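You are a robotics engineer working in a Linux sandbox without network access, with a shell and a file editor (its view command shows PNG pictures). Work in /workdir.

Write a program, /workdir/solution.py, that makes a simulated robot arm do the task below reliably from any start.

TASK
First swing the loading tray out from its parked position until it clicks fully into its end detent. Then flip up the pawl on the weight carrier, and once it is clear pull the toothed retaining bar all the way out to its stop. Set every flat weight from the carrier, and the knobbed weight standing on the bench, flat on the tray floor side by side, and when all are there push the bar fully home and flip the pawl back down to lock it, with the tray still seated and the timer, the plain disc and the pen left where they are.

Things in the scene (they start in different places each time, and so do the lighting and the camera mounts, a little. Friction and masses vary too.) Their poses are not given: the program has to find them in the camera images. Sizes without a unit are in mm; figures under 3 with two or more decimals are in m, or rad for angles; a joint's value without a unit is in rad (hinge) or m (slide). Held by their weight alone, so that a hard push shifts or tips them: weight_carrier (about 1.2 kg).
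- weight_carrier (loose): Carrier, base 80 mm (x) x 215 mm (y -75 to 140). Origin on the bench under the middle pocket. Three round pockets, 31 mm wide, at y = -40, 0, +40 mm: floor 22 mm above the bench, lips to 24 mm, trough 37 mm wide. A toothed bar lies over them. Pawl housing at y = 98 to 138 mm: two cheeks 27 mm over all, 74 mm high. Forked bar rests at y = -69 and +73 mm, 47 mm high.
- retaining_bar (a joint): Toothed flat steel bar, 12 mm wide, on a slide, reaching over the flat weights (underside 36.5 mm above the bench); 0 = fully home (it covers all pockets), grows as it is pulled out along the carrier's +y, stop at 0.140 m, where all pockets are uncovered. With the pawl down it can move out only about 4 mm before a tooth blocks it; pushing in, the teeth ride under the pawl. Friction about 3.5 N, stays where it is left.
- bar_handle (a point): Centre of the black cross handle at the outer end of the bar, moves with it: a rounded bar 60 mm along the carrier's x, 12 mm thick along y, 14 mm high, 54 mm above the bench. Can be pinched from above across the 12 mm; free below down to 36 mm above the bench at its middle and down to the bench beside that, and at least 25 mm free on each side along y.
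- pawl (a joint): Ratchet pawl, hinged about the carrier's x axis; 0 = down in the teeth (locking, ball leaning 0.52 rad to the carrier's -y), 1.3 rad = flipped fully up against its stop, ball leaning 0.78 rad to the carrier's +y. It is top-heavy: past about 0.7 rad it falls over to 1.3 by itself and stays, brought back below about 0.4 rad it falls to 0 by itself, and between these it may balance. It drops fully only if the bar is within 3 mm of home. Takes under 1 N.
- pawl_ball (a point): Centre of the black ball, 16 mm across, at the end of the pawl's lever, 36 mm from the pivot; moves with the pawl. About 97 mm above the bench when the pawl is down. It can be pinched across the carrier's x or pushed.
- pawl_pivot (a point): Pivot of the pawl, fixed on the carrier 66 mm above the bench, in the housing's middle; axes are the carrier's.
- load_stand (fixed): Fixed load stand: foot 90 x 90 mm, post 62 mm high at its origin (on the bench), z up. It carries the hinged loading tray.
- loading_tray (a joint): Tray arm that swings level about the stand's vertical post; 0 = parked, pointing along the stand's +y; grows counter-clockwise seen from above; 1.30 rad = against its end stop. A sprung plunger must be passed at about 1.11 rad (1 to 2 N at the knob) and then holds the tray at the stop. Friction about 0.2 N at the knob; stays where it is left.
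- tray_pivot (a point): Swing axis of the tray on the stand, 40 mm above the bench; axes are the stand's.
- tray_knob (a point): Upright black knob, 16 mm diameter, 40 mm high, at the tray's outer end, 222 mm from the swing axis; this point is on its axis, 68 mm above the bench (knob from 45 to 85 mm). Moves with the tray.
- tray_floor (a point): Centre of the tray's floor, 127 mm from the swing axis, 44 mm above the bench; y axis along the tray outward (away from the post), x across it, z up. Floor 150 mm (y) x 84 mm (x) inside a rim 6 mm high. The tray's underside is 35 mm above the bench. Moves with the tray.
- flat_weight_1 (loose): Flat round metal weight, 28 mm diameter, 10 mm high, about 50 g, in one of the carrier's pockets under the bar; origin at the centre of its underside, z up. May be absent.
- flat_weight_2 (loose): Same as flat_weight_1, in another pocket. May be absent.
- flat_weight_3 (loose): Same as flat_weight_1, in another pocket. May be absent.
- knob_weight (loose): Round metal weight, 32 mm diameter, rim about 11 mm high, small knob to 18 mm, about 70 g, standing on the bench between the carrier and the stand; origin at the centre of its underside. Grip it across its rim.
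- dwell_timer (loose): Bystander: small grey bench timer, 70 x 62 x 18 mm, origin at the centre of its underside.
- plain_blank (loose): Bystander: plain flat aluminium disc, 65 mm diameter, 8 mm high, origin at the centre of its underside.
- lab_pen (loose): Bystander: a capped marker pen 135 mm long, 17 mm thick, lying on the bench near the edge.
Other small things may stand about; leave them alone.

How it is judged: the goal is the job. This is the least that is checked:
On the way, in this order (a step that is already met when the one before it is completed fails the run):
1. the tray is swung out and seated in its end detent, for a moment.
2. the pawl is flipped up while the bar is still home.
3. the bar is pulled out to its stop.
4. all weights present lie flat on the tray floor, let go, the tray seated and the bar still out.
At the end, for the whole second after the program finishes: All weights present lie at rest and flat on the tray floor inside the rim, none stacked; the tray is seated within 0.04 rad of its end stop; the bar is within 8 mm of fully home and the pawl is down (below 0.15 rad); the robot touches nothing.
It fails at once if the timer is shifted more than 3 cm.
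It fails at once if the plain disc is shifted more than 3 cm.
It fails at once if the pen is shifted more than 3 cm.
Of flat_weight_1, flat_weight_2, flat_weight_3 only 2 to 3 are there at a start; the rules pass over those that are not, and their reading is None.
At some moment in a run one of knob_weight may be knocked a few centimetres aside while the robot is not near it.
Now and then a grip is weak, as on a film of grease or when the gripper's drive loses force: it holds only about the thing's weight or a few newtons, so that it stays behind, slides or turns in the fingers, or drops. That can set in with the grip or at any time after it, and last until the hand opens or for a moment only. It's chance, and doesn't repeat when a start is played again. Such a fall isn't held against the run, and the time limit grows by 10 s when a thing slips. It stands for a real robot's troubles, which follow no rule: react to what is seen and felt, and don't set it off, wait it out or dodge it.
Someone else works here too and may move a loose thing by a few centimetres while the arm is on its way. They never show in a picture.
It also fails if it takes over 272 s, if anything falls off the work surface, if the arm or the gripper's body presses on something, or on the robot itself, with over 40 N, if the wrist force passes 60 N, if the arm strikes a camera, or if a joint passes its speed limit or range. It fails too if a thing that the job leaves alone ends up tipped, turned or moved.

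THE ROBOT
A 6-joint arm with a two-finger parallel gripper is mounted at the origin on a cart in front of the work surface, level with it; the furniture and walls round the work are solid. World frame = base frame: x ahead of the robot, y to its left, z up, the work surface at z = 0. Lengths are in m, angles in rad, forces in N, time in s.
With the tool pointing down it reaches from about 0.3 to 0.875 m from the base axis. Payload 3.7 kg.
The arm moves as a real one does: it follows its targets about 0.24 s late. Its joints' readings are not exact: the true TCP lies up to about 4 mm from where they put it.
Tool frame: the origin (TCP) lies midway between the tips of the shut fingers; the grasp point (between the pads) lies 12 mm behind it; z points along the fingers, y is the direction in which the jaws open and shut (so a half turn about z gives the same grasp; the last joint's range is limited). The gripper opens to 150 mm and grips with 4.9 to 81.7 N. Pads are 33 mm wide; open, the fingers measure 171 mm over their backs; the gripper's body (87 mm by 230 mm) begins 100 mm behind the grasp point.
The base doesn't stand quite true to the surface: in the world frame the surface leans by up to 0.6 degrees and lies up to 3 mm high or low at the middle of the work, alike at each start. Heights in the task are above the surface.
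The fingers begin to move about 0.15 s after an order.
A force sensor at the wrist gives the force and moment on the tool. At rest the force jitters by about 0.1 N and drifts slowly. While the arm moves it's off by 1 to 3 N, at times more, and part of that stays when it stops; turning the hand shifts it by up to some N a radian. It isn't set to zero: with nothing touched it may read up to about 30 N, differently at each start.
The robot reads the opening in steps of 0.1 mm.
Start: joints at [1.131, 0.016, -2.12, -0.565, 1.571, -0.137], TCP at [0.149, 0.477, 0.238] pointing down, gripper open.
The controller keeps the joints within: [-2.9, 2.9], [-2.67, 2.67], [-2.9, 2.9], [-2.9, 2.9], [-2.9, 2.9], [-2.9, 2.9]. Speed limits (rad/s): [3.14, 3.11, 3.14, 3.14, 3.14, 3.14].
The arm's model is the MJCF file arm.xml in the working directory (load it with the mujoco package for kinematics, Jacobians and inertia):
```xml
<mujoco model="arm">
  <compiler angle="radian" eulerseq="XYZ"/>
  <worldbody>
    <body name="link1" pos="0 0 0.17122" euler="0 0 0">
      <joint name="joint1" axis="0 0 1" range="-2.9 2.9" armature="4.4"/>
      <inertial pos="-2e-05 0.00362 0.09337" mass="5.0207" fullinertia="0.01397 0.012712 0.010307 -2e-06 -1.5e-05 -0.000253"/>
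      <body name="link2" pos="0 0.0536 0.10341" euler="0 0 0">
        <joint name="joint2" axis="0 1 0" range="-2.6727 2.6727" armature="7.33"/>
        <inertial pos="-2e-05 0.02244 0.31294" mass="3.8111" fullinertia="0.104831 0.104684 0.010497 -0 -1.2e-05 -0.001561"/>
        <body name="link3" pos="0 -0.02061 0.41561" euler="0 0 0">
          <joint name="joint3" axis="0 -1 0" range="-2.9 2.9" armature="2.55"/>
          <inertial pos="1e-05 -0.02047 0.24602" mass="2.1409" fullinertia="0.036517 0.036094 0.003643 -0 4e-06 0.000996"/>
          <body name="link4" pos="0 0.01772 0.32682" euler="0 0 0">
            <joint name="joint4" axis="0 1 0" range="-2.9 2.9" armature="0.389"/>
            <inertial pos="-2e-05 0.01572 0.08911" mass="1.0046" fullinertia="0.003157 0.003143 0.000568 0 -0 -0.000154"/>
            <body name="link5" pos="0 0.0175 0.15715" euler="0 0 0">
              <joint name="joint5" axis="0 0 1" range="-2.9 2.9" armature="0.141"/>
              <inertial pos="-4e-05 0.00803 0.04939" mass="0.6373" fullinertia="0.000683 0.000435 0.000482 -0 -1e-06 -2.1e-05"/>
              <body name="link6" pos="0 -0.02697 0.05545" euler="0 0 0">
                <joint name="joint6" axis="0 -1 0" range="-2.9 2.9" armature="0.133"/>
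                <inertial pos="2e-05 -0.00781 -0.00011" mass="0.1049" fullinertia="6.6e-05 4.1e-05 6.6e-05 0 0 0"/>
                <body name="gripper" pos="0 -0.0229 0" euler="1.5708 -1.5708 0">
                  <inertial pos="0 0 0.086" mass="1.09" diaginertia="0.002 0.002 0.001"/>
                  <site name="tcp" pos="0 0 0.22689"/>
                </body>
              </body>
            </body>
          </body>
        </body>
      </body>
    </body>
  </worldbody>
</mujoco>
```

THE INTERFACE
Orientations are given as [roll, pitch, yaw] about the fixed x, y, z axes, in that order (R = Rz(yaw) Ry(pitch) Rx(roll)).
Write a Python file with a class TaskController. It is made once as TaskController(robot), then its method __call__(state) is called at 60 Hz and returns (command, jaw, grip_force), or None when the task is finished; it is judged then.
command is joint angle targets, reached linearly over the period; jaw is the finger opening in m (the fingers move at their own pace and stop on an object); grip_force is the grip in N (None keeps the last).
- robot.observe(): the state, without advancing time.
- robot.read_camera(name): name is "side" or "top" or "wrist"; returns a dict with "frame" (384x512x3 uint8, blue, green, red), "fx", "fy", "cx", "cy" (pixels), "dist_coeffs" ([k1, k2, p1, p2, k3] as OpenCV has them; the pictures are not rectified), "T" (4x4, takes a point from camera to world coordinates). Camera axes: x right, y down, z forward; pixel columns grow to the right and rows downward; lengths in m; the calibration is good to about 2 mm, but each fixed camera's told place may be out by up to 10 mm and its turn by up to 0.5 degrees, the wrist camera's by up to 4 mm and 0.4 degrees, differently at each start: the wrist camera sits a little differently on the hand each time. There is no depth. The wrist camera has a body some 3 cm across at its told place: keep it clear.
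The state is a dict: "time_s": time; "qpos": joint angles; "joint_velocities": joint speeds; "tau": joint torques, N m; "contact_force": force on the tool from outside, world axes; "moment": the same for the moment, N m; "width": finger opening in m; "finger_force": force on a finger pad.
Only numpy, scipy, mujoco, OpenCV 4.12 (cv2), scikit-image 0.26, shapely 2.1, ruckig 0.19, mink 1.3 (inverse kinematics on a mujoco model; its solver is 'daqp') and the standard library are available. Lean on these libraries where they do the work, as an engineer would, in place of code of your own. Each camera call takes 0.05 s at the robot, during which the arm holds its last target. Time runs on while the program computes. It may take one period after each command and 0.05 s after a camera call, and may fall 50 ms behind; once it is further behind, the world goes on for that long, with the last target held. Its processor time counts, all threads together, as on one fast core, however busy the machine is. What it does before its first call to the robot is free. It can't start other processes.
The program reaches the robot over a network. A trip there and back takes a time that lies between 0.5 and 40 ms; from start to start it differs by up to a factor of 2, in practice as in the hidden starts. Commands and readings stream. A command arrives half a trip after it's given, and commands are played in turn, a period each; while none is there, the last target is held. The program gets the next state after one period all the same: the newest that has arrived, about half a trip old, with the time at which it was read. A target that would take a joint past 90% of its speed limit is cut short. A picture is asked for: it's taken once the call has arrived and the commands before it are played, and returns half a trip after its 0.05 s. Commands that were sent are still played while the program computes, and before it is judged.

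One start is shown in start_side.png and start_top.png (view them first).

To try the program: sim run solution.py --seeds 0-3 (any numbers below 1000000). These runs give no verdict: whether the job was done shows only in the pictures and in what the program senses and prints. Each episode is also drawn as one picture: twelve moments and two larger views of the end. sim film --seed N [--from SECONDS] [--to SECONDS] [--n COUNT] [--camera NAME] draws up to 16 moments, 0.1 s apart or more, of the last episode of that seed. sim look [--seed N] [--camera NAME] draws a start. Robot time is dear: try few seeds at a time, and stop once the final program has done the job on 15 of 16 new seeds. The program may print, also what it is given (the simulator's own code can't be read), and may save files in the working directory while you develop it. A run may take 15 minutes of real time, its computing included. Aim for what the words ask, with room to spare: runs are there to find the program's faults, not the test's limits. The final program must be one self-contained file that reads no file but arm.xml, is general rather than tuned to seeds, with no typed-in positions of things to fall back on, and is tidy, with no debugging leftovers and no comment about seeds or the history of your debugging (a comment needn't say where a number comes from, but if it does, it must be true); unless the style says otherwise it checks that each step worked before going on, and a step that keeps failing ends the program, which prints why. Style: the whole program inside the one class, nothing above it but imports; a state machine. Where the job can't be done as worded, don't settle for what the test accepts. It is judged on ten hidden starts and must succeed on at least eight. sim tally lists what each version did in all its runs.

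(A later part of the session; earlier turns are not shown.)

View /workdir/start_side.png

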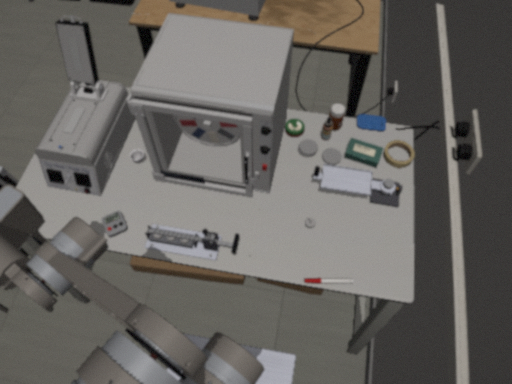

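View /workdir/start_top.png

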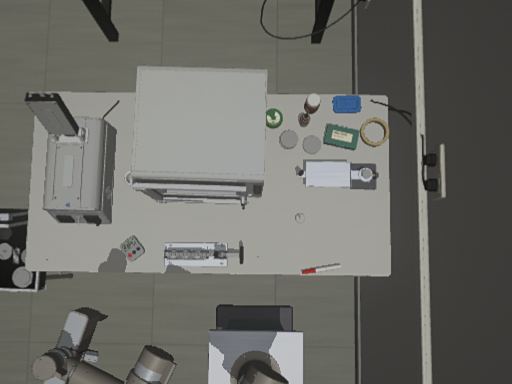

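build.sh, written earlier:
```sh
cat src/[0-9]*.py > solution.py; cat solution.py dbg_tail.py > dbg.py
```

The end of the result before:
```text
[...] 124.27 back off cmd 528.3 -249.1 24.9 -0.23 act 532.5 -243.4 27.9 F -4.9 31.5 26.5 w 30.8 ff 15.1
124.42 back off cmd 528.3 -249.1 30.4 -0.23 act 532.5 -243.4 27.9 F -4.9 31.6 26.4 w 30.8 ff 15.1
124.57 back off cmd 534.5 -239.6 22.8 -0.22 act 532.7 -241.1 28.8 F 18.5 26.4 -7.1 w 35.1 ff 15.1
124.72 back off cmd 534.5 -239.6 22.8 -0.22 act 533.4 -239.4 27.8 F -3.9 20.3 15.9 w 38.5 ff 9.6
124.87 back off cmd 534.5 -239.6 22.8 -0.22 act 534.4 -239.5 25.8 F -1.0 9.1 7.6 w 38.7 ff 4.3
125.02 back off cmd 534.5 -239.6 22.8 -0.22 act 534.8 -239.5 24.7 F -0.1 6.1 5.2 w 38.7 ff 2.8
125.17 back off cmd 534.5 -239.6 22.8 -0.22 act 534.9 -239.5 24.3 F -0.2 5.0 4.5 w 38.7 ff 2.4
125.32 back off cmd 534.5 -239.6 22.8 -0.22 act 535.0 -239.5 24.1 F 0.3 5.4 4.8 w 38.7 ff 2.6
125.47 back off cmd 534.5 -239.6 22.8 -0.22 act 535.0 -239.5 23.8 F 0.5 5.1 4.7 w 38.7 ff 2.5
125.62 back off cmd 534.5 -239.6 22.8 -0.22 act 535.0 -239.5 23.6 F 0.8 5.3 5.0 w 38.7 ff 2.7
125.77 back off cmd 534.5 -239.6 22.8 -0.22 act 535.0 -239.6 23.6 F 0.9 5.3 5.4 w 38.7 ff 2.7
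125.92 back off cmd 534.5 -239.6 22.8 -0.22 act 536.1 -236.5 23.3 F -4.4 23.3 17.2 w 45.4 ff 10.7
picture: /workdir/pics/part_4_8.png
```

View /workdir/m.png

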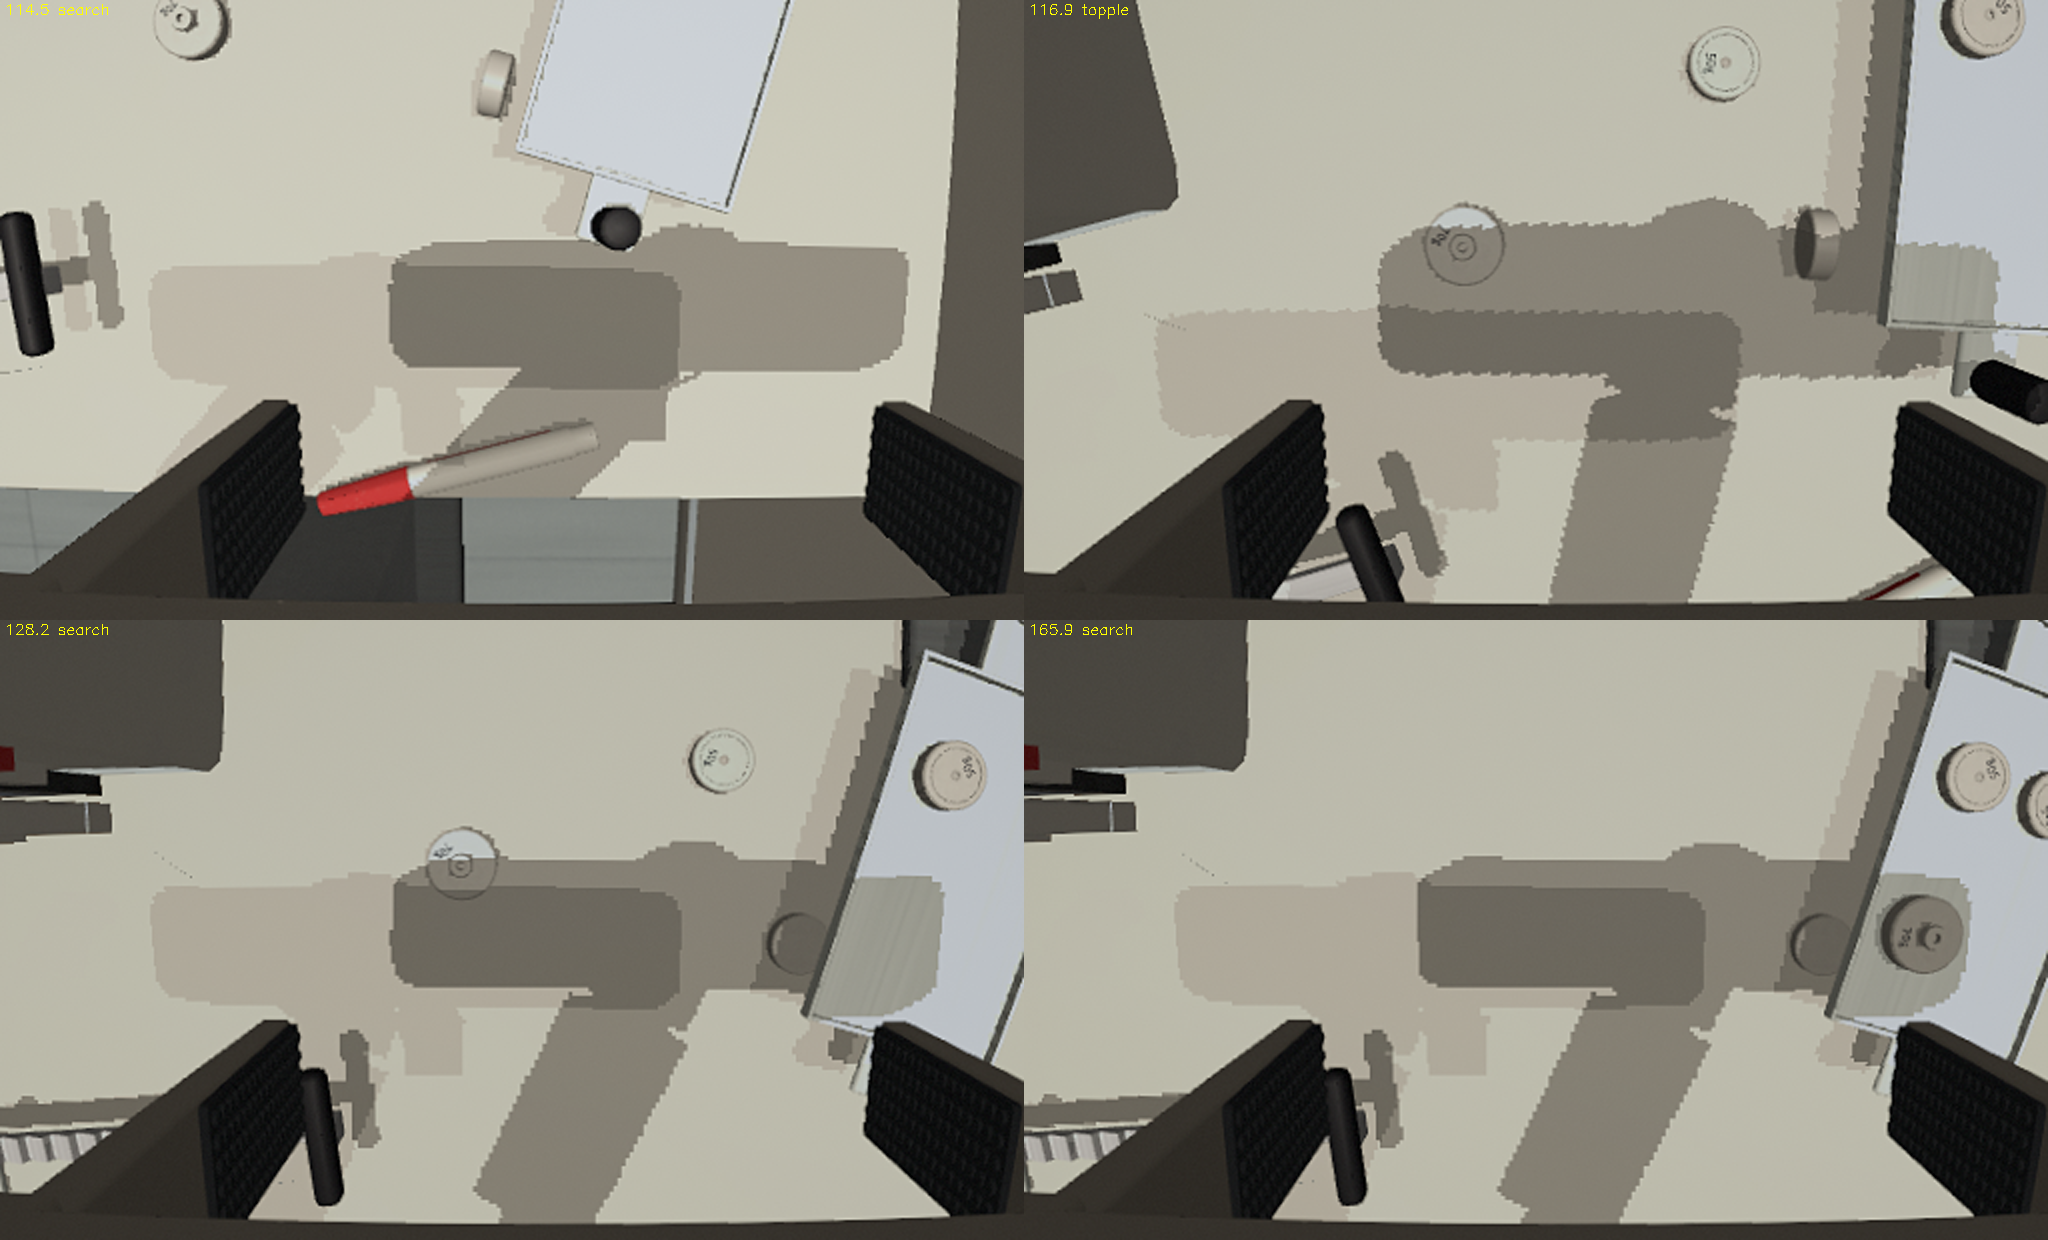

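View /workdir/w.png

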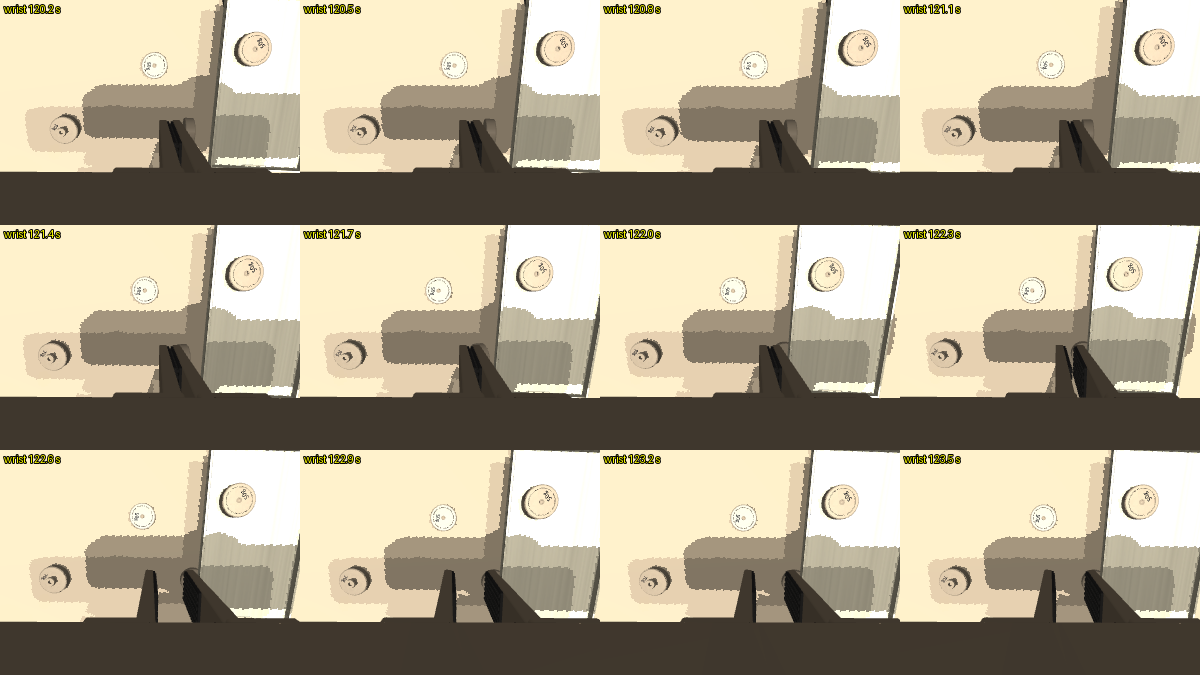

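```bash
cd /workdir; python3 - <<'E'
from ed import *
rep("        self.jaw = 0.11\n","        yield from self._rise()\n        self.jaw = 0.11\n")
rep("        self.jaw = self.OPEN\n        between","        yield from self._rise()\n        self.jaw = self.OPEN\n        between")
rep("                actual = self._actual()\n","                actual, self.jaw = self._actual(), min(self.jaw, self.sensed[\"width\"])\n")
rep('''        if not carrying:
            yield from self._set_jaw(min(self.sensed["width"] + 0.008, self.OPEN))''','''        self.grip = self.GRIP
        if self._holding() and not carrying:
            yield from self._set_jaw(self.sensed["width"] + 0.008)''')
rep('''pose[2] + 0.012:
            side = -side
''','''pose[2] + 0.012:
            yield from self._shift_upright(pose, -side)
            return "search"
''')
rep('''        yield from self._settle()
        self.lost_at = pose[:3]
''','''        yield from self._settle()
''')
rep('''        pose = self.weight["pose"]
        yaw =''','''        pose = self.weight["pose"]
        self.lost_at = pose[:3]
        yaw =''')
rep("    def _touch(self",'''    def _shift_upright(self, pose, side):
        """Takes a weight that stands on its edge 5 cm to one side, to make room for tipping it."""
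        yaw = self._nearest(pose[self.YAW] + np.pi / 2, 0.4)
        start, end = (self._checked(np.r_[self._to_world(pose, [0, side * y, 0.007]), yaw]) for y in (0.007, 0.057))
        self.jaw = 0.044
        yield from self._travel(self._above(start))
        yield from self._descend(start)
        yield from self._set_jaw(0.0)
        yield from self._move(end + [0, 0, 0.001, 0], pace=self.SLOW)
        yield from self._settle()
        yield from self._set_jaw(0.044)

    def _touch(self''')
rep("tray = self._outline(self._floor_pose(), -0.044, 0.044, -0.077, 0.077)","tray = self._outline(self._floor_pose(), -0.037, 0.037, -0.07, 0.07)")
rep("        return self._checked(grasp)\n",'''        fingers = self._finger_outlines(grasp, grasp[3], self.RADIUS[weight["kind"]], self._opening(weight))
        if any(outline.intersects(fingers.buffer(-0.001)) for outline, top in self._obstacles() if top > point[2] + 0.016):
            raise self.GaveUp("a weight lies where the fingers have no room")
        return self._checked(grasp)
''')
rep("for shift in (0, -0.004, 0.004, -0.008, 0.008))","for shift in np.linspace(-0.0105, 0.0105, 7))")
E
sh build.sh; cat dbg.py edge_tail.py > edge.py; sim run edge.py --seeds 8; awk '$1>112' d/88102.txt | grep -E "==>|_carrier" | grep -v choose| cut -c1-150
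```

```bash
cd /workdir; cat src/0_head.py src/1_machine.py
```

```bash
cd /workdir; cat src/2_skills.py; awk 'length>125{print FILENAME": "FNR": "length}' src/*.py
```

```text
seed 8: ran (205.82 s, 15.03 s of it while the program computed)
  peaks (forces smoothed over 0.04 s; joint_speed as a share of its limit): {'wrist_N': 21.27, 'joint_speed': 0.64}; upsets: ['knob_weight was moved 16 mm at 15.7 s', 'knob_weight knocked at 26.7 s']
  printed:
    log 88102
    Finished: 4 weights on the tray, bar home, pawl down.
    carrier [ 0.4231  0.2694 -3.0645 -0.0005 -0.0083] from [0.4178 0.2717] stand [ 0.6829 -0.3588  0.0071  1.2949] {'the pockets are not empty': 3, 'not all weights are on the tray': 6, 'the bar is not home': 2}
seed 8 drawn, picture: /workdir/pics/film_21_8.png
1 run
 112.6 ==> search
 114.4 ==> approach
 116.9 ==> grip
 122.4 ==> carry
 124.4 ==> place
 128.3 ==> inspect tray
 131.5 ==> search
 133.3 ==> approach
 135.7 ==> grip
 141.0 ==> carry
 143.1 ==> place
 147.0 ==> inspect tray
 150.3 ==> search
 152.1 ==> approach
 154.6 ==> grip
 159.6 ==> carry
 161.9 ==> place
 165.8 ==> inspect tray
 169.2 ==> push bar
 171.7   fit _carrier_shape [ 0.4193  0.2674 -0.0008  0.009  -0.0045 -3.049   0.1396  1.2762]  0.95
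 180.0 ==> push bar
 182.3   fit _carrier_shape [ 0.4209  0.2678 -0.0012  0.009  -0.0045 -3.0554  0.1253  1.2841]  0.94
 194.5 ==> push bar
 196.6   fit _carrier_shape [ 0.4231  0.2694 -0.001   0.009  -0.0045 -3.0646 -0.0005  1.3159]  0.91
 196.6 ==> lower pawl
 197.2   fit _carrier_shape [ 0.4232  0.2694 -0.0009  0.009  -0.0045 -3.0649 -0.0005  1.3188]  0.91
 203.2 ==> lower pawl
 204.3   fit _carrier_shape [ 0.4231  0.2694 -0.0008  0.009  -0.0045 -3.0645 -0.0005 -0.0083]  0.90
 204.3 ==> park
 204.5 ==> done
```

```text
import collections

import cv2
import mink
import mujoco
import numpy as np
import ruckig
import shapely
from scipy.optimize import least_squares
from scipy.spatial.transform import Rotation
from skimage.feature import peak_local_max


class TaskController:
    """Seats the tray, opens the carrier, loads every weight on the tray and locks the carrier again.

    A state machine: each state is a generator that yields once per control period and returns the
    name of the next state. A state looks before it acts and looks again afterwards; it is left
    only when the wrist camera shows that its goal is met.

    The pose of a thing is a vector [x, y, z, roll, pitch, yaw, its joints...], found by fitting
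    its edges to pictures. The pose of the hand is [x, y, z, yaw], fingers down, where yaw is the
    direction of the side that carries the camera.
    """

    PERIOD = 1 / 60
    YAW, BAR, PAWL, SWING = 5, 6, 7, 6          # places in the pose vectors

    # The things, each in its own frame
    BASE_TOP, PIVOT_Y, HANDLE_Y, HANDLE_Z = 0.0085, 0.125, 0.1913, 0.054
    POCKETS, POCKET_FLOOR = (0.04, 0.0, -0.04), 0.022
    BAR_OUT, PAWL_UP, SEATED = 0.140, 1.3, 1.3
    FOOT_TOP, KNOB_Y, FLOOR_Y, FLOOR_Z = 0.008, 0.222, 0.127, 0.044
    RADIUS = {"flat": 0.014, "knobbed": 0.016}
    HEIGHT = {"flat": 0.010, "knobbed": 0.011}  # of the rim
    TOP = {"flat": 0.010, "knobbed": 0.018}

    # Limits of speed and acceleration
    FAST, CARRY, SLOW = (0.40, 1.3), (0.28, 0.6), (0.08, 0.4)
    TRAVEL_Z = 0.122                            # fingertips above the bench, clear of the pawl
    OPEN, GRIP, FIRM_GRIP = 0.150, 15.0, 70.0
    BEAR_DOWN = (16.0, 8.5)                     # force on the handle, bar home and bar out
    MAX_SINK = 0.004                            # how far the hand may sink to keep that force up

    class Blocked(Exception):
        """The hand met something on its way."""

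    class GaveUp(Exception):
        """A step keeps failing."""

    def __init__(self, robot):
        cv2.setNumThreads(1)
        self.robot = robot
        model = mujoco.MjModel.from_xml_path("arm.xml")
        self.commanded, self.measured = mink.Configuration(model), mink.Configuration(model)
        self.reach_task = mink.FrameTask("tcp", "site", position_cost=1.0, orientation_cost=0.3)
        self.limits = [mink.ConfigurationLimit(model)]
        self.body_edges, self.trough_edges = self._make_body_edges()
        self.rim_edges = self._make_rim_edges()

        self.sensed = self.hand = None          # newest readings; commanded pose of the hand
        self.unloaded = None                    # what the force sensor reads with nothing touched
        self.jaw, self.grip = self.OPEN, self.GRIP
        self.mount = np.zeros(6)                # correction to the wrist camera's told pose
        self.pockets_felt = False               # whether the pockets' height has been checked by touch
        self.carrier = self.stand = None        # poses
        self.landmark = None                    # where the carrier stood at first
        self.push_origin = None                 # where it stood before the bar was pushed
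        self.total = 0                          # number of weights
        self.in_pockets, self.on_tray, self.misplaced = [], [], []
        self.weight = None                      # the weight in work
        self.lost_at = None                     # where a weight was last missed
        self.misses = []                        # (place, yaw) of grasps that failed
        self.attempts = collections.Counter()

        self.states = {
            "survey": self._survey, "calibrate": self._calibrate, "touch bench": self._touch_bench,
            "find stand": self._find_stand, "seat tray": self._seat_tray,
            "raise pawl": self._raise_pawl, "pull bar": self._pull_bar,
            "choose": self._choose, "view pockets": self._view_pockets, "search": self._search_bench,
            "topple": self._topple, "approach": self._approach, "grip": self._grip_weight,
            "carry": self._carry, "place": self._place, "inspect tray": self._inspect_tray,
            "push bar": self._push_bar, "lower pawl": self._lower_pawl,
            "back off": self._back_off, "park": self._park}
        self.state, self.running, self.resume = "survey", self._survey(), None

    def __call__(self, state):
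        self.sensed = state
        if self.hand is None:
            self.commanded.update(np.array(state["qpos"]))
            self.hand, self.unloaded = self._actual(), np.array(state["contact_force"])
        while self.state != "done":
            try:
                next(self.running)
                return self.commanded.q, self.jaw, self.grip
            except StopIteration as finished:
                self._enter(finished.value)
            except self.Blocked:
                print(f"Unexpected contact in state '{self.state}'.")
                if self.state != "back off":
                    self.resume = self.state
                self._enter("done" if self.state == "park" else "back off")
            except self.GaveUp as reason:
                print(f"Giving up in state '{self.state}': {reason}.")
                self._enter("park")
        return None

    def _enter(self, state):
        self.state = state
        if state != "done":
            self.running = self.states[state]()

    def _attempt(self, limit, complaint):
        """Counts a try at a step, and ends the program once there have been too many."""
        self.attempts[complaint] += 1
        if self.attempts[complaint] > limit:
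            raise self.GaveUp(f"{complaint} after {limit} tries")

    # ------------------------------------------------------------------ states

    def _survey(self):
        """Finds the carrier and the stand roughly, from above."""
        self._attempt(3, "the top camera does not show the carrier and the stand")
        yield
        view = self.robot.read_camera("top")
        (carrier, carrier_score), (tray, tray_score) = self._rough_carrier(view), self._rough_tray(view)
        if min(carrier_score, tray_score) < 0.45:
            return "survey"
        self.carrier, self.stand, self.landmark = np.r_[carrier, 0, 0], np.r_[tray, 0], carrier[:2]
        return "calibrate"

    def _calibrate(self):
        """Views the carrier with the hand turned three ways: that gives its pose and the camera's mount."""
        self._attempt(3, "the wrist camera's views of the carrier do not agree")
        views = []
        for turn, x, y, z in ((1.3, 0.035, 0.07, 0.15), (-1.3, 0.04, 0.015, 0.13), (0, 0.045, 0.055, 0.13)):
            yield from self._move([*self._to_world(self.carrier, [x, y, z]), self._lengthwise_yaw() + turn])
            views.append((yield from self._look()))
            pose = self._fit_carrier(views[-1])
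            if pose is None:
                return "calibrate"
            self.carrier = pose
        for _ in range(2):
            self.carrier, self.mount, share = self._fit(
                views, self._carrier_shape, self.carrier, [0.005, 0.005, 0.005, 0.005, 0.005, 0.03, 0.004, 0.1],
                [0.003, 0.003, 0, 0.004, 0.004, 0.006])
        if share < 0.7 or abs(self.mount[:2]).max() > 0.009:
            self.mount = np.zeros(6)
            return "calibrate"
        self.landmark = self.carrier[:2].copy()
        return "touch bench"

    def _touch_bench(self):
        """Ties the camera's heights to the arm's by touching the free bench beyond the handle."""
        self._attempt(2, "the bench is not felt")
        spot = np.r_[self._to_world(self.carrier, [0.025, self.HANDLE_Y + 0.04, 0]), self._lengthwise_yaw()]
        self.jaw = 0.0
        yield from self._travel(self._above(spot))
        error = yield from self._touch(spot, 0.011, 0.008)
        if error is None:
            return "touch bench"
        self._correct_heights(error)
        return "find stand"

    def _find_stand(self):
        """Finds the tray's rim, then the foot under it, which tells how far the tray is swung already."""
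        self._attempt(3, "the wrist camera does not show the stand")
        yaw = self._nearest(self.stand[self.YAW], 0.0)
        yield from self._travel(self._viewpoint(self._to_world(self.stand, [0, 0.09, 0]), yaw, 0.16))
        view = yield from self._look()
        turns = self.stand[self.YAW] + np.arange(-0.12, 0.121, 0.02)
        pose, _ = self._search(view, self._tray_shape, self.stand, self.YAW, turns, 0.039)
        pose, _, _ = self._fit([view], self._tray_shape, pose, [0.005, 0.005, 0.004, 0, 0, 0.03, 0])
        heading = pose[self.YAW]
        pose, _ = self._search(view, self._foot_shape, pose, self.YAW, heading + np.arange(-1.0, 0.2, 0.02), 0.003)
        pose[self.SWING] = heading - pose[self.YAW]
        pose, _, share = self._fit([view], self._stand_shape, pose, [0.005, 0.005, 0.004, 0.002, 0.002, 0.03, 0.03])
        if share < 0.55:
            return "find stand"
        self.stand = pose
        return "seat tray"

    def _seat_tray(self):
        """Leads the knob round its arc between the fingers until the end stop is felt."""
        self._attempt(4, "the tray is not seated")
        start, slack = self.stand[self.SWING], 0.002 / self.KNOB_Y
        facing = self._nearest(self.stand[self.YAW] + np.pi / 2, -np.pi / 2)

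        def at(swing):
            knob = [-self.KNOB_Y * np.sin(swing), self.KNOB_Y * np.cos(swing), 0.062]
            return np.r_[self._to_world(self.stand, knob), facing + swing]

        self.jaw = 0.05
        yield from self._travel(self._above(at(start)))
        yield from self._descend(at(start))
        yield from self._set_jaw(0.020)
        near = max(start, self.SEATED - 0.05)
        yield from self._follow([at(s) for s in self._ramp(start, near, 0.45, 1.2)])
        yield from self._settle()
        end = self.SEATED + slack + 0.05
        yield from self._feel([at(s) for s in np.arange(near, end, 0.035 * self.PERIOD)], 5.0)
        yield from self._set_jaw(0.045)
        self.stand[self.SWING] = self.SEATED
        yield from self._view_tray(self.hand[3])
        if not self._seated():
            return "seat tray"
        return "inspect tray" if self.carrier[self.BAR] > self.BAR_OUT / 2 else "raise pawl"

    def _raise_pawl(self):
        yield from self._view_carrier()
        if self.carrier[self.PAWL] > self.PAWL_UP - 0.2:
            return "pull bar"
        self._attempt(4, "the pawl is not up")
        yield from self._flip_pawl(self.PAWL_UP - 0.2)
        return "raise pawl"

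    def _pull_bar(self):
        view = yield from self._view_carrier()
        if self.carrier[self.BAR] > self.BAR_OUT - 0.003:
            self._count_pockets(view)
            return "choose"
        if self.carrier[self.PAWL] < self.PAWL_UP - 0.3:
            return "raise pawl"
        self._attempt(4, "the bar is not out")
        yield from self._slide_bar(self.BAR_OUT)
        return "pull bar"

    def _choose(self):
        """Decides which weight is next, if any."""
        yield
        if self.misplaced:
            self.weight = self.misplaced.pop(0)
            return "approach"
        if self.in_pockets:
            return "view pockets"
        return "search" if len(self.on_tray) < self.total else "push bar"

    def _view_pockets(self):
        """Looks into the pockets and takes the weight nearest to the pawl."""
        self._attempt(12, "the pockets are not empty")
        yield from self._rise()
        self.jaw = 0.11
        over = self._to_world(self.carrier, [0.02, -0.02, self.TRAVEL_Z])
        yield from self._travel([*over, self._lengthwise_yaw() - np.pi / 2])
        view = yield from self._look()
        pose = self._fit_carrier(view)
        if pose is None:
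            view = yield from self._view_carrier()
        else:
            self.carrier = pose
        self._count_pockets(view)
        if not self.in_pockets:
            return "choose"
        self.weight = self.in_pockets[0]
        return "approach"

    def _search_bench(self):
        """Looks for a weight that is neither in a pocket nor on the tray, starting where it should be."""
        yield from self._rise()
        self.jaw = self.OPEN
        between = self._open_bench()
        spots = [between, between + [0.07, -0.05, 0], between + [-0.1, -0.12, 0]]
        spots += [np.r_[self.landmark + [0.05, y], 0] for y in (-0.3, -0.15, 0.0, 0.15)]
        likely = between if self.lost_at is None else self.lost_at
        self.lost_at, doubtful = None, []
        while spots:
            spots.sort(key=lambda spot: np.linalg.norm((spot - likely)[:2]))
            likely = spots.pop(0)
            yield from self._travel(self._viewpoint(likely, 0.0, 0.17))
            view = yield from self._look()
            for weight in self._loose_weights(view, likely):
                if weight["score"] > 0.54:
                    self.weight = weight
                    return "approach"
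                if not self._tried_yaws(weight):
                    doubtful.append(weight)
            self.weight = self._upright_weight(view, likely) if "flat" in self._missing_kinds() else None
            if self.weight:
                return "topple"
        if doubtful:
            self.weight = self._distinct(doubtful)[0]
            return "approach"
        self._attempt(1, "a weight is nowhere to be seen")
        return "inspect tray"

    def _topple(self):
        """Tips over a flat weight that has come to stand on its edge, so that its printed face is up."""
        self._attempt(4, "a weight is still standing on its edge")
        pose = self.weight["pose"]
        self.lost_at = pose[:3]
        yaw = self._nearest(pose[self.YAW], 0.0)
        side = np.sign(self._to_local(pose, self._open_bench())[1])
        yield from self._travel(self._checked(self._viewpoint(self._to_world(pose, [0, 0.1 * side, 0]), yaw, 0.13)))
        view = yield from self._look()
        upright = self._find_upright(view, pose[:3], 0.008)
        if upright["score"] < 0.55:
            return "search"
        if not self._printed(view, upright["pose"], side):
            side = -side
        if self._tallest_near(self._to_world(pose, [0, 0.022 * side, 0]), 0.02) > pose[2] + 0.012:
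            yield from self._shift_upright(pose, -side)
            return "search"
        start, end = (self._checked(np.r_[self._to_world(pose, [0, side * y, z]), yaw])
                      for y, z in ((0.022, 0.016), (-0.002, 0.028)))      # rising, so that it tips and doesn't slide
        self.jaw = 0.0
        yield from self._travel(self._above(start))
        yield from self._set_jaw(0.0)
        yield from self._descend(start + [0, 0, 0.016, 0])
        yield from self._follow([*self._creep(self.hand, start, 0.015), *self._creep(start, end, 0.025)], 6.0)
        yield from self._settle()
        return "search"

    def _approach(self):
        """Looks at the weight once more from close by and, where its height is in doubt, touches its top."""
        self._attempt(12, "not all weights are on the tray")
        weight = self.weight
        self.jaw = 0.07
        hover = self._plan_grasp(weight) + [0, 0, 0.035, 0]
        if "pocket" not in weight:
            hover[2] = max(hover[2], self._tallest_near(hover, 0.06) + 0.012)
        yield from self._travel(self._above(hover))
        yield from self._move(hover, pace=self.CARRY)
        view = yield from self._look()
        found = self._distinct([match for kind in (["flat"] if "pocket" in weight else self._missing_kinds())
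                                for match in self._find_weights(view, kind, weight["pose"][:3], 0.012, 0.5)])
        if not found:
            return self._missed()
        weight.update(found[0])
        if weight.get("uneven") or ("pocket" in weight and not self.pockets_felt):
            top = np.r_[weight["pose"][:3] + [0, 0, self.TOP[weight["kind"]]], hover[3]]
            self.jaw = 0.0
            yield from self._move([*top[:2], *hover[2:]])
            error = yield from self._touch(top, *((0.022, 0.016) if weight.get("uneven") else (0.006, 0.006)))
            if error is None:
                return self._missed()
            if weight.get("uneven"):
                ray = self._camera(view)[:3, 3] - top[:3]
                weight["pose"][:3] += error * ray / ray[2]
            else:
                weight["pose"][2] += error
                self._correct_heights(error)
                self.pockets_felt = True
        return "grip"

    def _grip_weight(self):
        """Grips the weight across its rim, as low as its surroundings allow, and lifts it a little."""
        weight = self.weight
        grasp, gap = self._plan_grasp(weight, self.hand[3]), self._opening(weight)
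        on_level_floor = "pocket" not in weight and not weight["uneven"]
        yield from self._set_jaw(gap, wait=self.jaw < gap)
        yield from self._move([*grasp[:2], *self.hand[2:]])
        yield from self._descend(grasp + [0, 0, 0.016 if weight.get("uneven") else 0.011, 0])
        if on_level_floor:
            path = self._creep(self.hand, grasp - [0, 0, 0.005, 0], 0.007)
        else:
            path = self._creep(self.hand, grasp + [0, 0, 0.003, 0], 0.010)
        if (yield from self._feel(path, 2.0)):
            if on_level_floor and self.hand[2] < grasp[2] + 0.005:
                weight["pose"][2] = self.hand[2]
            yield from self._move(self.hand + [0, 0, 0.0012, 0], pace=self.SLOW)
        yield from self._settle(0.0005)
        weight["offset"] = Rotation.from_euler("z", -grasp[3]).apply(self.hand[:3] - weight["pose"][:3])
        if weight["offset"][2] < 0.008:
            yield from self._set_jaw(0.0)
            if 0.023 < self.sensed["width"] < 0.034:
                weight["kind"] = "knobbed" if self.sensed["width"] > 0.0285 else "flat"
                yield from self._move(self.hand + [0, 0, 0.012, 0], pace=self.SLOW)
                yield from self._settle(0.002)
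                yield from self._move(self.hand + np.r_[self._way_out(weight), 0, 0], pace=self.SLOW)
                yield from self._settle(0.002)
                if self._holding():
                    return "carry"
            elif self._holding():
                yield from self._set_jaw(gap)
        print("The weight did not come with the hand.")
        return self._missed()

    def _carry(self):
        """Carries the weight to above a free spot of the tray, noting the place if it is lost on the way."""
        weight = self.weight
        weight["rest"], via = self._free_spot(weight), []
        if self._to_local(self.carrier, self.hand[:3])[1] < 0.07:
            # Round the pawl's housing, not over it: a weight that falls between the cheeks is stuck.
            via = [self._above(np.r_[self.hand[:3], max(self.hand[3], -0.6)]),
                   self._above(np.r_[self._to_world(self.carrier, [-0.035, 0.065, 0]), 0.2])]
        for _ in self._travel(self._above(weight["rest"]), self.CARRY, via):
            if self._holding():
                weight["pose"][:2] = self._actual()[:2]
            yield
        if self._holding():
            return "place"
        print("The weight slipped out of the hand.")
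        self.lost_at = weight["pose"][:3]
        return "inspect tray"

    def _place(self):
        """Lowers the weight until the floor is felt, and lets go. One that has turned in the fingers hangs lower."""
        rest, diameter = self.weight["rest"], 2 * self.RADIUS[self.weight["kind"]]
        turned = self.sensed["width"] < diameter - 0.004
        yield from self._descend(rest + [0, 0, 0.03 if turned else 0.011, 0])
        close = rest + [0, 0, 0.002, 0]
        if self._holding():
            yield from self._feel([*self._creep(self.hand, close, 0.012),
                                   *self._creep(close, rest - [0, 0, 0.010, 0], 0.005)], 1.5)
        if self._holding():
            for self.jaw in np.linspace(self.sensed["width"], diameter + 0.007, 20):
                yield
            yield from self._set_jaw(self.jaw)
        else:
            print("The weight slipped out of the hand over the tray.")
        self.in_pockets = [other for other in self.in_pockets if other is not self.weight]
        return "inspect tray"

    def _inspect_tray(self):
        """Sorts the weights on the tray into those flat on its floor and those on the rim or on another."""
        view = yield from self._view_tray(self._placing_yaw())
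        if not self._seated():
            return "seat tray"
        floor = self._floor_pose()
        self.on_tray, self.misplaced = [], []
        for weight in self._distinct([w for kind in self.RADIUS for w in self._find_weights(view, kind, floor[:3], 0.09)]):
            radius = self.RADIUS[weight["kind"]]
            overhang = (abs(self._to_local(floor, weight["pose"][:3])[:2]) + radius - [0.042, 0.075]).max()
            if overhang < radius + 0.002:
                weight["uneven"] = overhang > 0.002
                self.on_tray.append(weight)
        for i, weight in enumerate(self.on_tray):
            weight["uneven"] |= any(self._gap(weight, other) < -0.002 for other in self.on_tray[i + 1:])
        self.misplaced = [weight for weight in self.on_tray if weight["uneven"]]
        self.on_tray = [weight for weight in self.on_tray if not weight["uneven"]]
        return "choose"

    def _push_bar(self):
        """Pushes the bar home: in short strokes until the carrier is seen to stay put, as things stand behind it."""
        view = yield from self._view_carrier()
        if self.carrier[self.BAR] < 0.002:
            return "lower pawl"
        if self.carrier[self.BAR] > self.BAR_OUT - 0.01:
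            self._count_pockets(view)
            if self.in_pockets:
                return "choose"
        self._attempt(7, "the bar is not home")
        first = self.push_origin is None
        if first:
            self.push_origin = self.carrier[:3].copy()
        slid = self._to_local(self.carrier, self.push_origin)[1]
        if first or slid > 0.008:
            yield from self._slide_bar(max(self.carrier[self.BAR] - 0.018, 0.0), draw_back=slid)
        else:
            yield from self._slide_bar(0.0)
        return "push bar"

    def _lower_pawl(self):
        yield from self._view_carrier()
        if self.carrier[self.BAR] > 0.003:
            return "push bar"
        if self.carrier[self.PAWL] < 0.1:
            print(f"Finished: {len(self.on_tray)} weights on the tray, bar home, pawl down.")
            return "park"
        self._attempt(4, "the pawl is not down")
        yield from self._flip_pawl(0.12)
        return "lower pawl"

    def _back_off(self):
        """Gets clear after an unexpected contact, and takes up the interrupted state again."""
        self._attempt(4, "the hand is still running into things")
        carrying = self.resume in ("carry", "place")
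        self.grip = self.GRIP
        if self._holding() and not carrying:
            yield from self._set_jaw(self.sensed["width"] + 0.008)
        yield from self._rise()
        if self.resume in ("approach", "grip"):
            return self._missed()
        return "carry" if carrying else self.resume

    def _park(self):
        yield from self._rise()
        yield from self._settle()
        return "done"
```

```text
    # ------------------------------------------------------------------ parts of states

    def _view_carrier(self):
        """Measures the carrier's pose, its bar and its pawl."""
        yield from self._rise()
        self.jaw, height = self.OPEN, self.TRAVEL_Z + 0.01 + 0.55 * self.carrier[self.BAR]
        while True:
            over = self._to_world(self.carrier, [0.045, 0.085 + self.carrier[self.BAR] / 2, height])
            yield from self._travel([*over, self._lengthwise_yaw()])
            view = yield from self._look()
            pose = self._fit_carrier(view)
            if pose is not None:
                self.carrier = pose
                if view["joints seen"] == {self.BAR, self.PAWL}:
                    return view
            self._attempt(6, "the wrist camera does not show the carrier with its bar and pawl")
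            height = min(height + 0.06, 0.3)

    def _view_tray(self, yaw):
        """Measures the tray's angle."""
        yield from self._rise()
        self.jaw = self.OPEN
        yield from self._travel([*self._floor_pose()[:2], self.stand[2] + self.TRAVEL_Z + 0.01, yaw])
        view = yield from self._look()
        pose, _ = self._search(view, self._tray_shape, self.stand, self.SWING, np.arange(0, 1.36, 0.008))
        pose, _, share = self._fit([view], self._tray_shape, pose, [0.0002, 0.0002, 0, 0, 0, 0, 0.03])
        if share < 0.4:
            self._attempt(3, "the wrist camera does not show the tray")
            return (yield from self._view_tray(yaw - 0.4))
        self.stand = pose
        return view

    def _seated(self):
        return self.stand[self.SWING] > self.SEATED - 0.03

    def _flip_pawl(self, goal):
        """Leads the ball between the fingers to where it falls on by itself. The hand's arc is steeper
        than the ball's, so that the pad's friction helps the pawl round instead of jamming it."""
        start = np.clip(self.carrier[self.PAWL], 0, self.PAWL_UP)
        lead = np.sign(goal - start) * 0.004

        def at(pawl, ahead):
            tips = self._ball_centre(pawl) + [0, ahead, 0.018 * (np.cos(pawl - 0.52) - 1) - 0.005]
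            return np.r_[self._to_world(self.carrier, tips), self._lengthwise_yaw()]

        self.jaw = 0.036
        yield from self._travel(self._above(at(start, 0)))
        yield from self._descend(at(start, 0))
        yield from self._set_jaw(0.024)
        yield from self._move(at(start, lead), pace=self.SLOW)
        yield from self._follow([at(pawl, lead) for pawl in self._ramp(start, goal, 0.7, 2.0)], 10.0)
        yield from self._settle()
        yield from self._set_jaw(0.036)
        yield from self._rise()

    def _slide_bar(self, goal, draw_back=0.0):
        """Grips the handle, draws the carrier back if it has slid, and slides the bar."""
        start = self.carrier[self.BAR]
        way = np.sign(goal - start)

        def at(bar):
            tips = [0.005, self.HANDLE_Y + bar - 0.001, self.HANDLE_Z - 0.008]
            return np.r_[self._to_world(self.carrier, tips), self._lengthwise_yaw()]

        self.jaw = 0.026
        yield from self._travel(self._above(at(start)))
        yield from self._set_jaw(0.026)
        yield from self._descend(at(start))
        self.unloaded = np.array(self.sensed["contact_force"])
        self.grip = self.FIRM_GRIP
        yield from self._set_jaw(0.0)
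        if 0.009 < self.sensed["width"] < 0.016:
            yield from self._move(at(start + draw_back), pace=self.SLOW)
            self.carrier[:3] = self._to_world(self.carrier, [0, draw_back, 0])
            stroke = [start]
            while (goal - stroke[-1]) * way > 0.004:
                stroke.append(stroke[-1] + way * np.interp(stroke[-1], (0.06, 0.12), (0.035, 0.013)) * self.PERIOD)
            beyond = {0.0: -0.007, self.BAR_OUT: 0.004}.get(goal, 0.0)
            yield from self._drag([at(bar) for bar in stroke], self._creep(at(stroke[-1]), at(goal + beyond), 0.007))
            self.carrier[self.BAR] = self._bar_under(self.hand)
        self.grip = self.GRIP
        yield from self._set_jaw(0.022)
        yield from self._move(self.hand + [0, 0, 0.015, 0], pace=self.SLOW)

    def _bar_under(self, hand):
        return np.clip(self._to_local(self.carrier, hand[:3])[1] - self.HANDLE_Y, 0, self.BAR_OUT)

    def _drag(self, stroke, approach):
        """Moves the gripped handle along a stroke, then along the slow approach until the stop is felt.

        The bar can be stiffer than the carrier's hold on the bench, so the hand bears down on the
        handle meanwhile, as far as the leverage allows. If that force is lost, the grip is slipping
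        and the move is broken off.
        """
        path = [stroke[0]] * 70 + stroke + [stroke[-1]] * 20
        slow_from = len(path)
        way = (approach[-1] - approach[0])[:3] / np.linalg.norm((approach[-1] - approach[0])[:3])
        forces, sunk, sliding = collections.deque(maxlen=12), 0.0, np.inf
        for step, hand in enumerate([*path, *approach, *[approach[-1]] * 15]):
            forces.append(self.sensed["contact_force"] - self.unloaded)
            mean = np.mean(forces, 0)
            if step == slow_from:
                sliding = max(-mean @ way, 3.5)
            if -forces[-1] @ way > sliding + 2.0 or np.linalg.norm(forces[-1]) > 30:
                break
            if sunk >= self.MAX_SINK and mean[2] < 3.0:
                print("The grip on the handle is slipping.")
                break
            wanted = np.interp(self._bar_under(hand), (0, self.BAR_OUT), self.BEAR_DOWN)
            sunk = np.clip(sunk + 2.4e-4 * (wanted - forces[-1][2]) * self.PERIOD, -self.MAX_SINK, self.MAX_SINK)
            self._command(hand - [0, 0, sunk, 0])
            yield
        self._command(self._actual())
        for _ in range(60):
            if (self.sensed["contact_force"] - self.unloaded)[2] < 4.0:
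                break
            self._command(self.hand + [0, 0, 0.004 * self.PERIOD, 0])
            yield

    def _shift_upright(self, pose, side):
        """Takes a weight that stands on its edge 5 cm to one side, to make room for tipping it."""
        yaw = self._nearest(pose[self.YAW] + np.pi / 2, 0.4)
        start, end = (self._checked(np.r_[self._to_world(pose, [0, side * y, 0.007]), yaw]) for y in (0.007, 0.057))
        self.jaw = 0.044
        yield from self._travel(self._above(start))
        yield from self._descend(start)
        yield from self._set_jaw(0.0)
        yield from self._move(end + [0, 0, 0.001, 0], pace=self.SLOW)
        yield from self._settle()
        yield from self._set_jaw(0.044)

    def _touch(self, spot, above, below):
        """Feels with the shut fingers for a surface near a hand pose; returns how much higher it is, or None."""
        yield from self._set_jaw(0.0)
        yield from self._descend(spot + [0, 0, above, 0])
        touched = yield from self._feel(self._creep(self.hand, spot - [0, 0, below, 0], 0.006), 1.5)
        error = self.hand[2] - spot[2]
        yield from self._move(self.hand + [0, 0, 0.005, 0], pace=self.SLOW)
        return error if touched else None

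    def _correct_heights(self, error):
        self.mount[2] -= error
        self.carrier[2] += error
        self.stand[2] += error

    def _count_pockets(self, view):
        found = self._find_weights(view, "flat", self._to_world(self.carrier, [0, 0, self.POCKET_FLOOR]), 0.05)
        self.in_pockets = [dict(weight, pocket=y) for y in self.POCKETS for weight in found if np.linalg.norm(
            self._to_local(self.carrier, weight["pose"][:3])[:2] - [0, y]) < 0.004]
        self.total = max(self.total, 3, len(self.in_pockets) + 1)

    def _missed(self):
        """The weight in work was not picked up; returns the state that finds out where it is now."""
        self.lost_at = self.weight["pose"][:3]
        self.misses.append((self.lost_at[:2], self.hand[3]))
        return "inspect tray" if self.lost_at[2] > self.stand[2] + 0.038 else "choose"

    def _tried_yaws(self, weight):
        return [yaw for place, yaw in self.misses if np.linalg.norm(place - weight["pose"][:2]) < 0.01]

    def _missing_kinds(self):
        count = collections.Counter(weight["kind"] for weight in self.on_tray)
        return [kind for kind, due in (("flat", self.total - 1), ("knobbed", 1)) if count[kind] < due]

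    def _loose_weights(self, view, around):
        """Weights in a picture that lie on the bench or on the carrier, clearest first."""
        found, bench = [], self._bench_level(around)
        tray = self._outline(self._floor_pose(), -0.037, 0.037, -0.07, 0.07)
        base = self._outline(self.carrier, -0.04, 0.04, -0.075, 0.14)
        eye = self._camera(view)[:3, 3]
        for kind in self._missing_kinds():
            for weight in self._find_weights(view, kind, np.r_[around[:2], bench], 0.16, 0.42):
                place = weight["pose"][:3]
                at_tray_level = place + (eye - place) * self.FLOOR_Z / (eye - place)[2]
                x, y, _ = self._to_local(self.carrier, place)
                under_bar = abs(x) < 0.05 and 0.16 < y < 0.36
                if under_bar or (self._tallest_near(place, 0.001) < bench
                                 and not tray.contains(shapely.Point(at_tray_level[:2]))):
                    found.append(dict(weight, uneven=base.distance(shapely.Point(place[:2])) < 0.013))
        if "flat" in self._missing_kinds():
            for level in (self.BASE_TOP, 0.024):
                for weight in self._find_weights(view, "flat", self._to_world(self.carrier, [0, 0.03, level]), 0.12):
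                    x, y, _ = self._to_local(self.carrier, weight["pose"][:3])
                    if abs(x) < 0.045 and -0.08 < y < 0.145 and (abs(x) > 0.022) == (level == self.BASE_TOP):
                        found.append(dict(weight, uneven=True))
        return self._distinct(found)

    def _upright_weight(self, view, around):
        """A flat weight that stands on its edge on the free bench, or None."""
        tiles = [np.r_[around[:2] + [x, y], self._bench_level(around)] for x in (-0.06, 0.06) for y in (-0.12, 0, 0.12)]
        found = [self._find_upright(view, tile, 0.06) for tile in tiles]
        return next((weight for weight in self._distinct(found) if weight["score"] > 0.7
                     and self._tallest_near(weight["pose"], 0.012) < weight["pose"][2]), None)

    def _gap(self, one, other):
        apart = np.linalg.norm(one["pose"][:2] - other["pose"][:2])
        return apart - self.RADIUS[one["kind"]] - self.RADIUS[other["kind"]]

    def _distinct(self, weights):
        """Keeps the clearest match at each place. The knobbed weight's bevel fits a flat weight too, so it leads."""
        kept = []
        for weight in sorted(weights, key=lambda weight: -weight["score"] - 0.05 * (weight["kind"] == "knobbed")):
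            if all(self._gap(weight, other) > -0.02 for other in kept):
                kept.append(weight)
        return kept

    # ------------------------------------------------------------------ planning

    @staticmethod
    def _nearest(yaw, wanted):
        """Of the yaws that give the same grasp, the one nearest to the wanted one."""
        return wanted + (yaw - wanted + np.pi / 2) % np.pi - np.pi / 2

    def _lengthwise_yaw(self):
        """Jaws along the carrier, camera away from the robot."""
        return self._nearest(self.carrier[self.YAW], 0.0)

    def _placing_yaw(self):
        """Jaws along the tray."""
        return self._nearest(self._floor_pose()[self.YAW], np.pi / 2)

    def _bench_level(self, point):
        span = self.stand[:3] - self.carrier[:3]
        return self.carrier[2] + span[2] * (point[:2] - self.carrier[:2]) @ span[:2] / (span[:2] @ span[:2])

    def _open_bench(self):
        """The middle of the free bench between the carrier and the stand."""
        handle = self._to_world(self.carrier, [0, self.HANDLE_Y + self.BAR_OUT, 0])
        return 0.7 * handle + 0.3 * self.stand[:3] + [0.04, 0, 0]

    def _behind_carrier(self):
        """The space of the tall equipment, with a margin round it."""
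        return shapely.box(*(self.landmark + [0.115, -0.31]), *(self.landmark + [0.6, 0.6]))

    def _checked(self, hand):
        if self._hand_outline(hand).intersects(self._behind_carrier().buffer(-0.038)):
            raise self.GaveUp("a weight lies too close to the equipment behind the carrier")
        return hand

    def _above(self, hand):
        return np.r_[hand[:2], self._bench_level(hand) + self.TRAVEL_Z, hand[3]]

    @staticmethod
    def _viewpoint(point, yaw, height):
        """The hand's pose that shows a point in the clear part of the wrist picture."""
        return np.r_[point[:2] - Rotation.from_euler("z", yaw).apply([0.05, 0.01, 0])[:2], height, yaw]

    def _outline(self, pose, x0, x1, y0, y1):
        return shapely.Polygon(self._to_world(pose, [(x0, y0, 0), (x1, y0, 0), (x1, y1, 0), (x0, y1, 0)])[:, :2])

    def _hand_outline(self, hand):
        """The gripper's body and the wrist camera, from above."""
        pose = np.r_[hand[:3], 0, 0, hand[3]]
        return self._outline(pose, -0.026, 0.026, -0.116, 0.116) | self._outline(pose, -0.065, 0.085, -0.02, 0.04)

    def _finger_outlines(self, point, yaw, radius, gap):
        """The ground the fingers cover between an opening of `gap` and their grip on a weight."""
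        pose = np.r_[point[:2], 0, 0, 0, yaw]
        return shapely.MultiPolygon([self._outline(pose, -0.0165, 0.0165, side * (radius - 0.001), side * (gap / 2 + 0.011))
                                     for side in (-1, 1)])

    def _obstacles(self):
        """Outlines and top levels of the parts of the carrier and the stand."""
        carrier, floor, handle = self.carrier, self._floor_pose(), self.HANDLE_Y + self.carrier[self.BAR]
        parts = [(carrier, -0.04, 0.04, -0.075, 0.14, 0.01), (carrier, -0.0185, 0.0185, -0.065, 0.065, 0.024),
                 (carrier, -0.014, 0.014, -0.073, -0.065, 0.047), (carrier, -0.014, 0.014, 0.069, 0.077, 0.047),
                 (carrier, -0.016, 0.016, 0.098, 0.138, 0.074), (carrier, -0.008, 0.008, 0.098, 0.16, 0.108),
                 (carrier, -0.006, 0.006, handle - 0.26, handle, 0.045),
                 (carrier, -0.03, 0.03, handle - 0.006, handle + 0.006, 0.061),
                 (self.stand, -0.045, 0.045, -0.045, 0.045, 0.062), (floor, -0.045, 0.045, -0.078, 0.078, 0.0),
                 (floor, -0.012, 0.012, 0.078, 0.107, 0.041)]
        rim = self._outline(floor, -0.045, 0.045, -0.078, 0.078) - self._outline(floor, -0.042, 0.042, -0.075, 0.075)
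        return [(self._outline(*part), part[0][2] + top) for *part, top in parts] + [(rim, floor[2] + 0.006)]

    def _tallest_near(self, point, distance):
        spot = shapely.Point(point[:2])
        return max([top for outline, top in self._obstacles() if outline.distance(spot) < distance], default=-np.inf)

    def _tray_load(self):
        return [shapely.Point(weight["pose"][:2]).buffer(self.RADIUS[weight["kind"]]) for weight in self.on_tray]

    def _opening(self, weight):
        return 2 * self.RADIUS[weight["kind"]] + (0.010 if weight.get("uneven") else 0.014)

    def _plan_grasp(self, weight, yaw=None):
        """The hand's pose, fingertips level with the weight's underside, that leaves the fingers the most
        room and keeps the hand out of the space behind the carrier. The yaw is free unless given."""
        point = weight["pose"][:3]
        if "pocket" in weight:
            return np.r_[point, self._lengthwise_yaw() - np.pi / 2]
        in_way = shapely.union_all([outline for outline, top in self._obstacles() if top > point[2] + 0.004]
                                   + self._tray_load())
        behind, tried = self._behind_carrier(), self._tried_yaws(weight)

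        def merit(hand):
            fingers = self._finger_outlines(hand, hand[3], self.RADIUS[weight["kind"]], self._opening(weight))
            return (min(fingers.distance(in_way), 0.006) / 0.002 - (fingers & in_way).area / 1e-5
                    - (self._hand_outline(hand) & behind).area / 1e-4 - sum(np.cos(hand[3] - old) ** 8 for old in tried)
                    - np.linalg.norm(hand[:3] - point) / 0.008 - 0.3 * abs(hand[3] - 0.4))

        grasp = max((np.r_[point + shift * np.array([np.cos(turn), np.sin(turn), 0]), turn]
                     for turn in (np.arange(-1.6, 1.61, 0.1) if yaw is None else [yaw])
                     for shift in np.linspace(-0.0105, 0.0105, 7)), key=merit)
        fingers = self._finger_outlines(grasp, grasp[3], self.RADIUS[weight["kind"]], self._opening(weight))
        if any(outline.intersects(fingers.buffer(-0.001)) for outline, top in self._obstacles() if top > point[2] + 0.016):
            raise self.GaveUp("a weight lies where the fingers have no room")
        return self._checked(grasp)

    def _way_out(self, weight):
        """The shortest level shift that brings a gripped weight out from under the bar, its handle or the tray."""
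        point, radius = weight["pose"][:3], self.RADIUS[weight["kind"]]
        above = shapely.union_all([outline for outline, top in self._obstacles() if top > point[2] + 0.02])
        shifts = [distance * np.array([np.cos(turn), np.sin(turn)]) for distance in np.arange(0, 0.09, 0.005)
                  for turn in self.hand[3] + np.arange(8) * np.pi / 4]
        for shift in shifts:
            fingers = (self._finger_outlines(self.hand[:2] + part * shift, self.hand[3], radius, 2 * radius)
                       for part in np.linspace(0.2, 1, 5))
            if shapely.Point(point[:2] + shift).distance(above) > radius + 0.003 and not any(map(above.intersects, fingers)):
                return shift
        return np.zeros(2)

    def _free_spot(self, weight):
        """The hand's pose for setting the held weight on the tray, with room round it and round the fingers."""
        floor, yaw, radius = self._floor_pose(), self._placing_yaw(), self.RADIUS[weight["kind"]]
        offset = Rotation.from_euler("z", yaw).apply(weight["offset"])
        taken = shapely.union_all([self._outline(floor, -0.042, 0.042, -0.075, 0.075).exterior] + self._tray_load())

        def room(spot):
            return min(shapely.Point(spot[:2]).distance(taken) - radius,
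                       self._finger_outlines(spot + offset, yaw, radius, 2 * radius + 0.008).distance(taken))

        quarters = np.array([(x, y, 0) for y in (-0.033, 0.033) for x in (0.019, -0.019)])
        grid = [(x, y, 0) for x in np.linspace(-0.024, 0.024, 13) for y in np.linspace(-0.044, 0.044, 23)]
        spots = self._to_world(floor, [*quarters, *sorted(grid, key=lambda spot: np.abs(quarters - spot).sum(1).min())])
        roomy = next((spot for spot in spots if room(spot) > 0.003), None)
        return np.r_[(max(spots, key=room) if roomy is None else roomy) + offset, yaw]

src/3_motion.py: 39: 129
```

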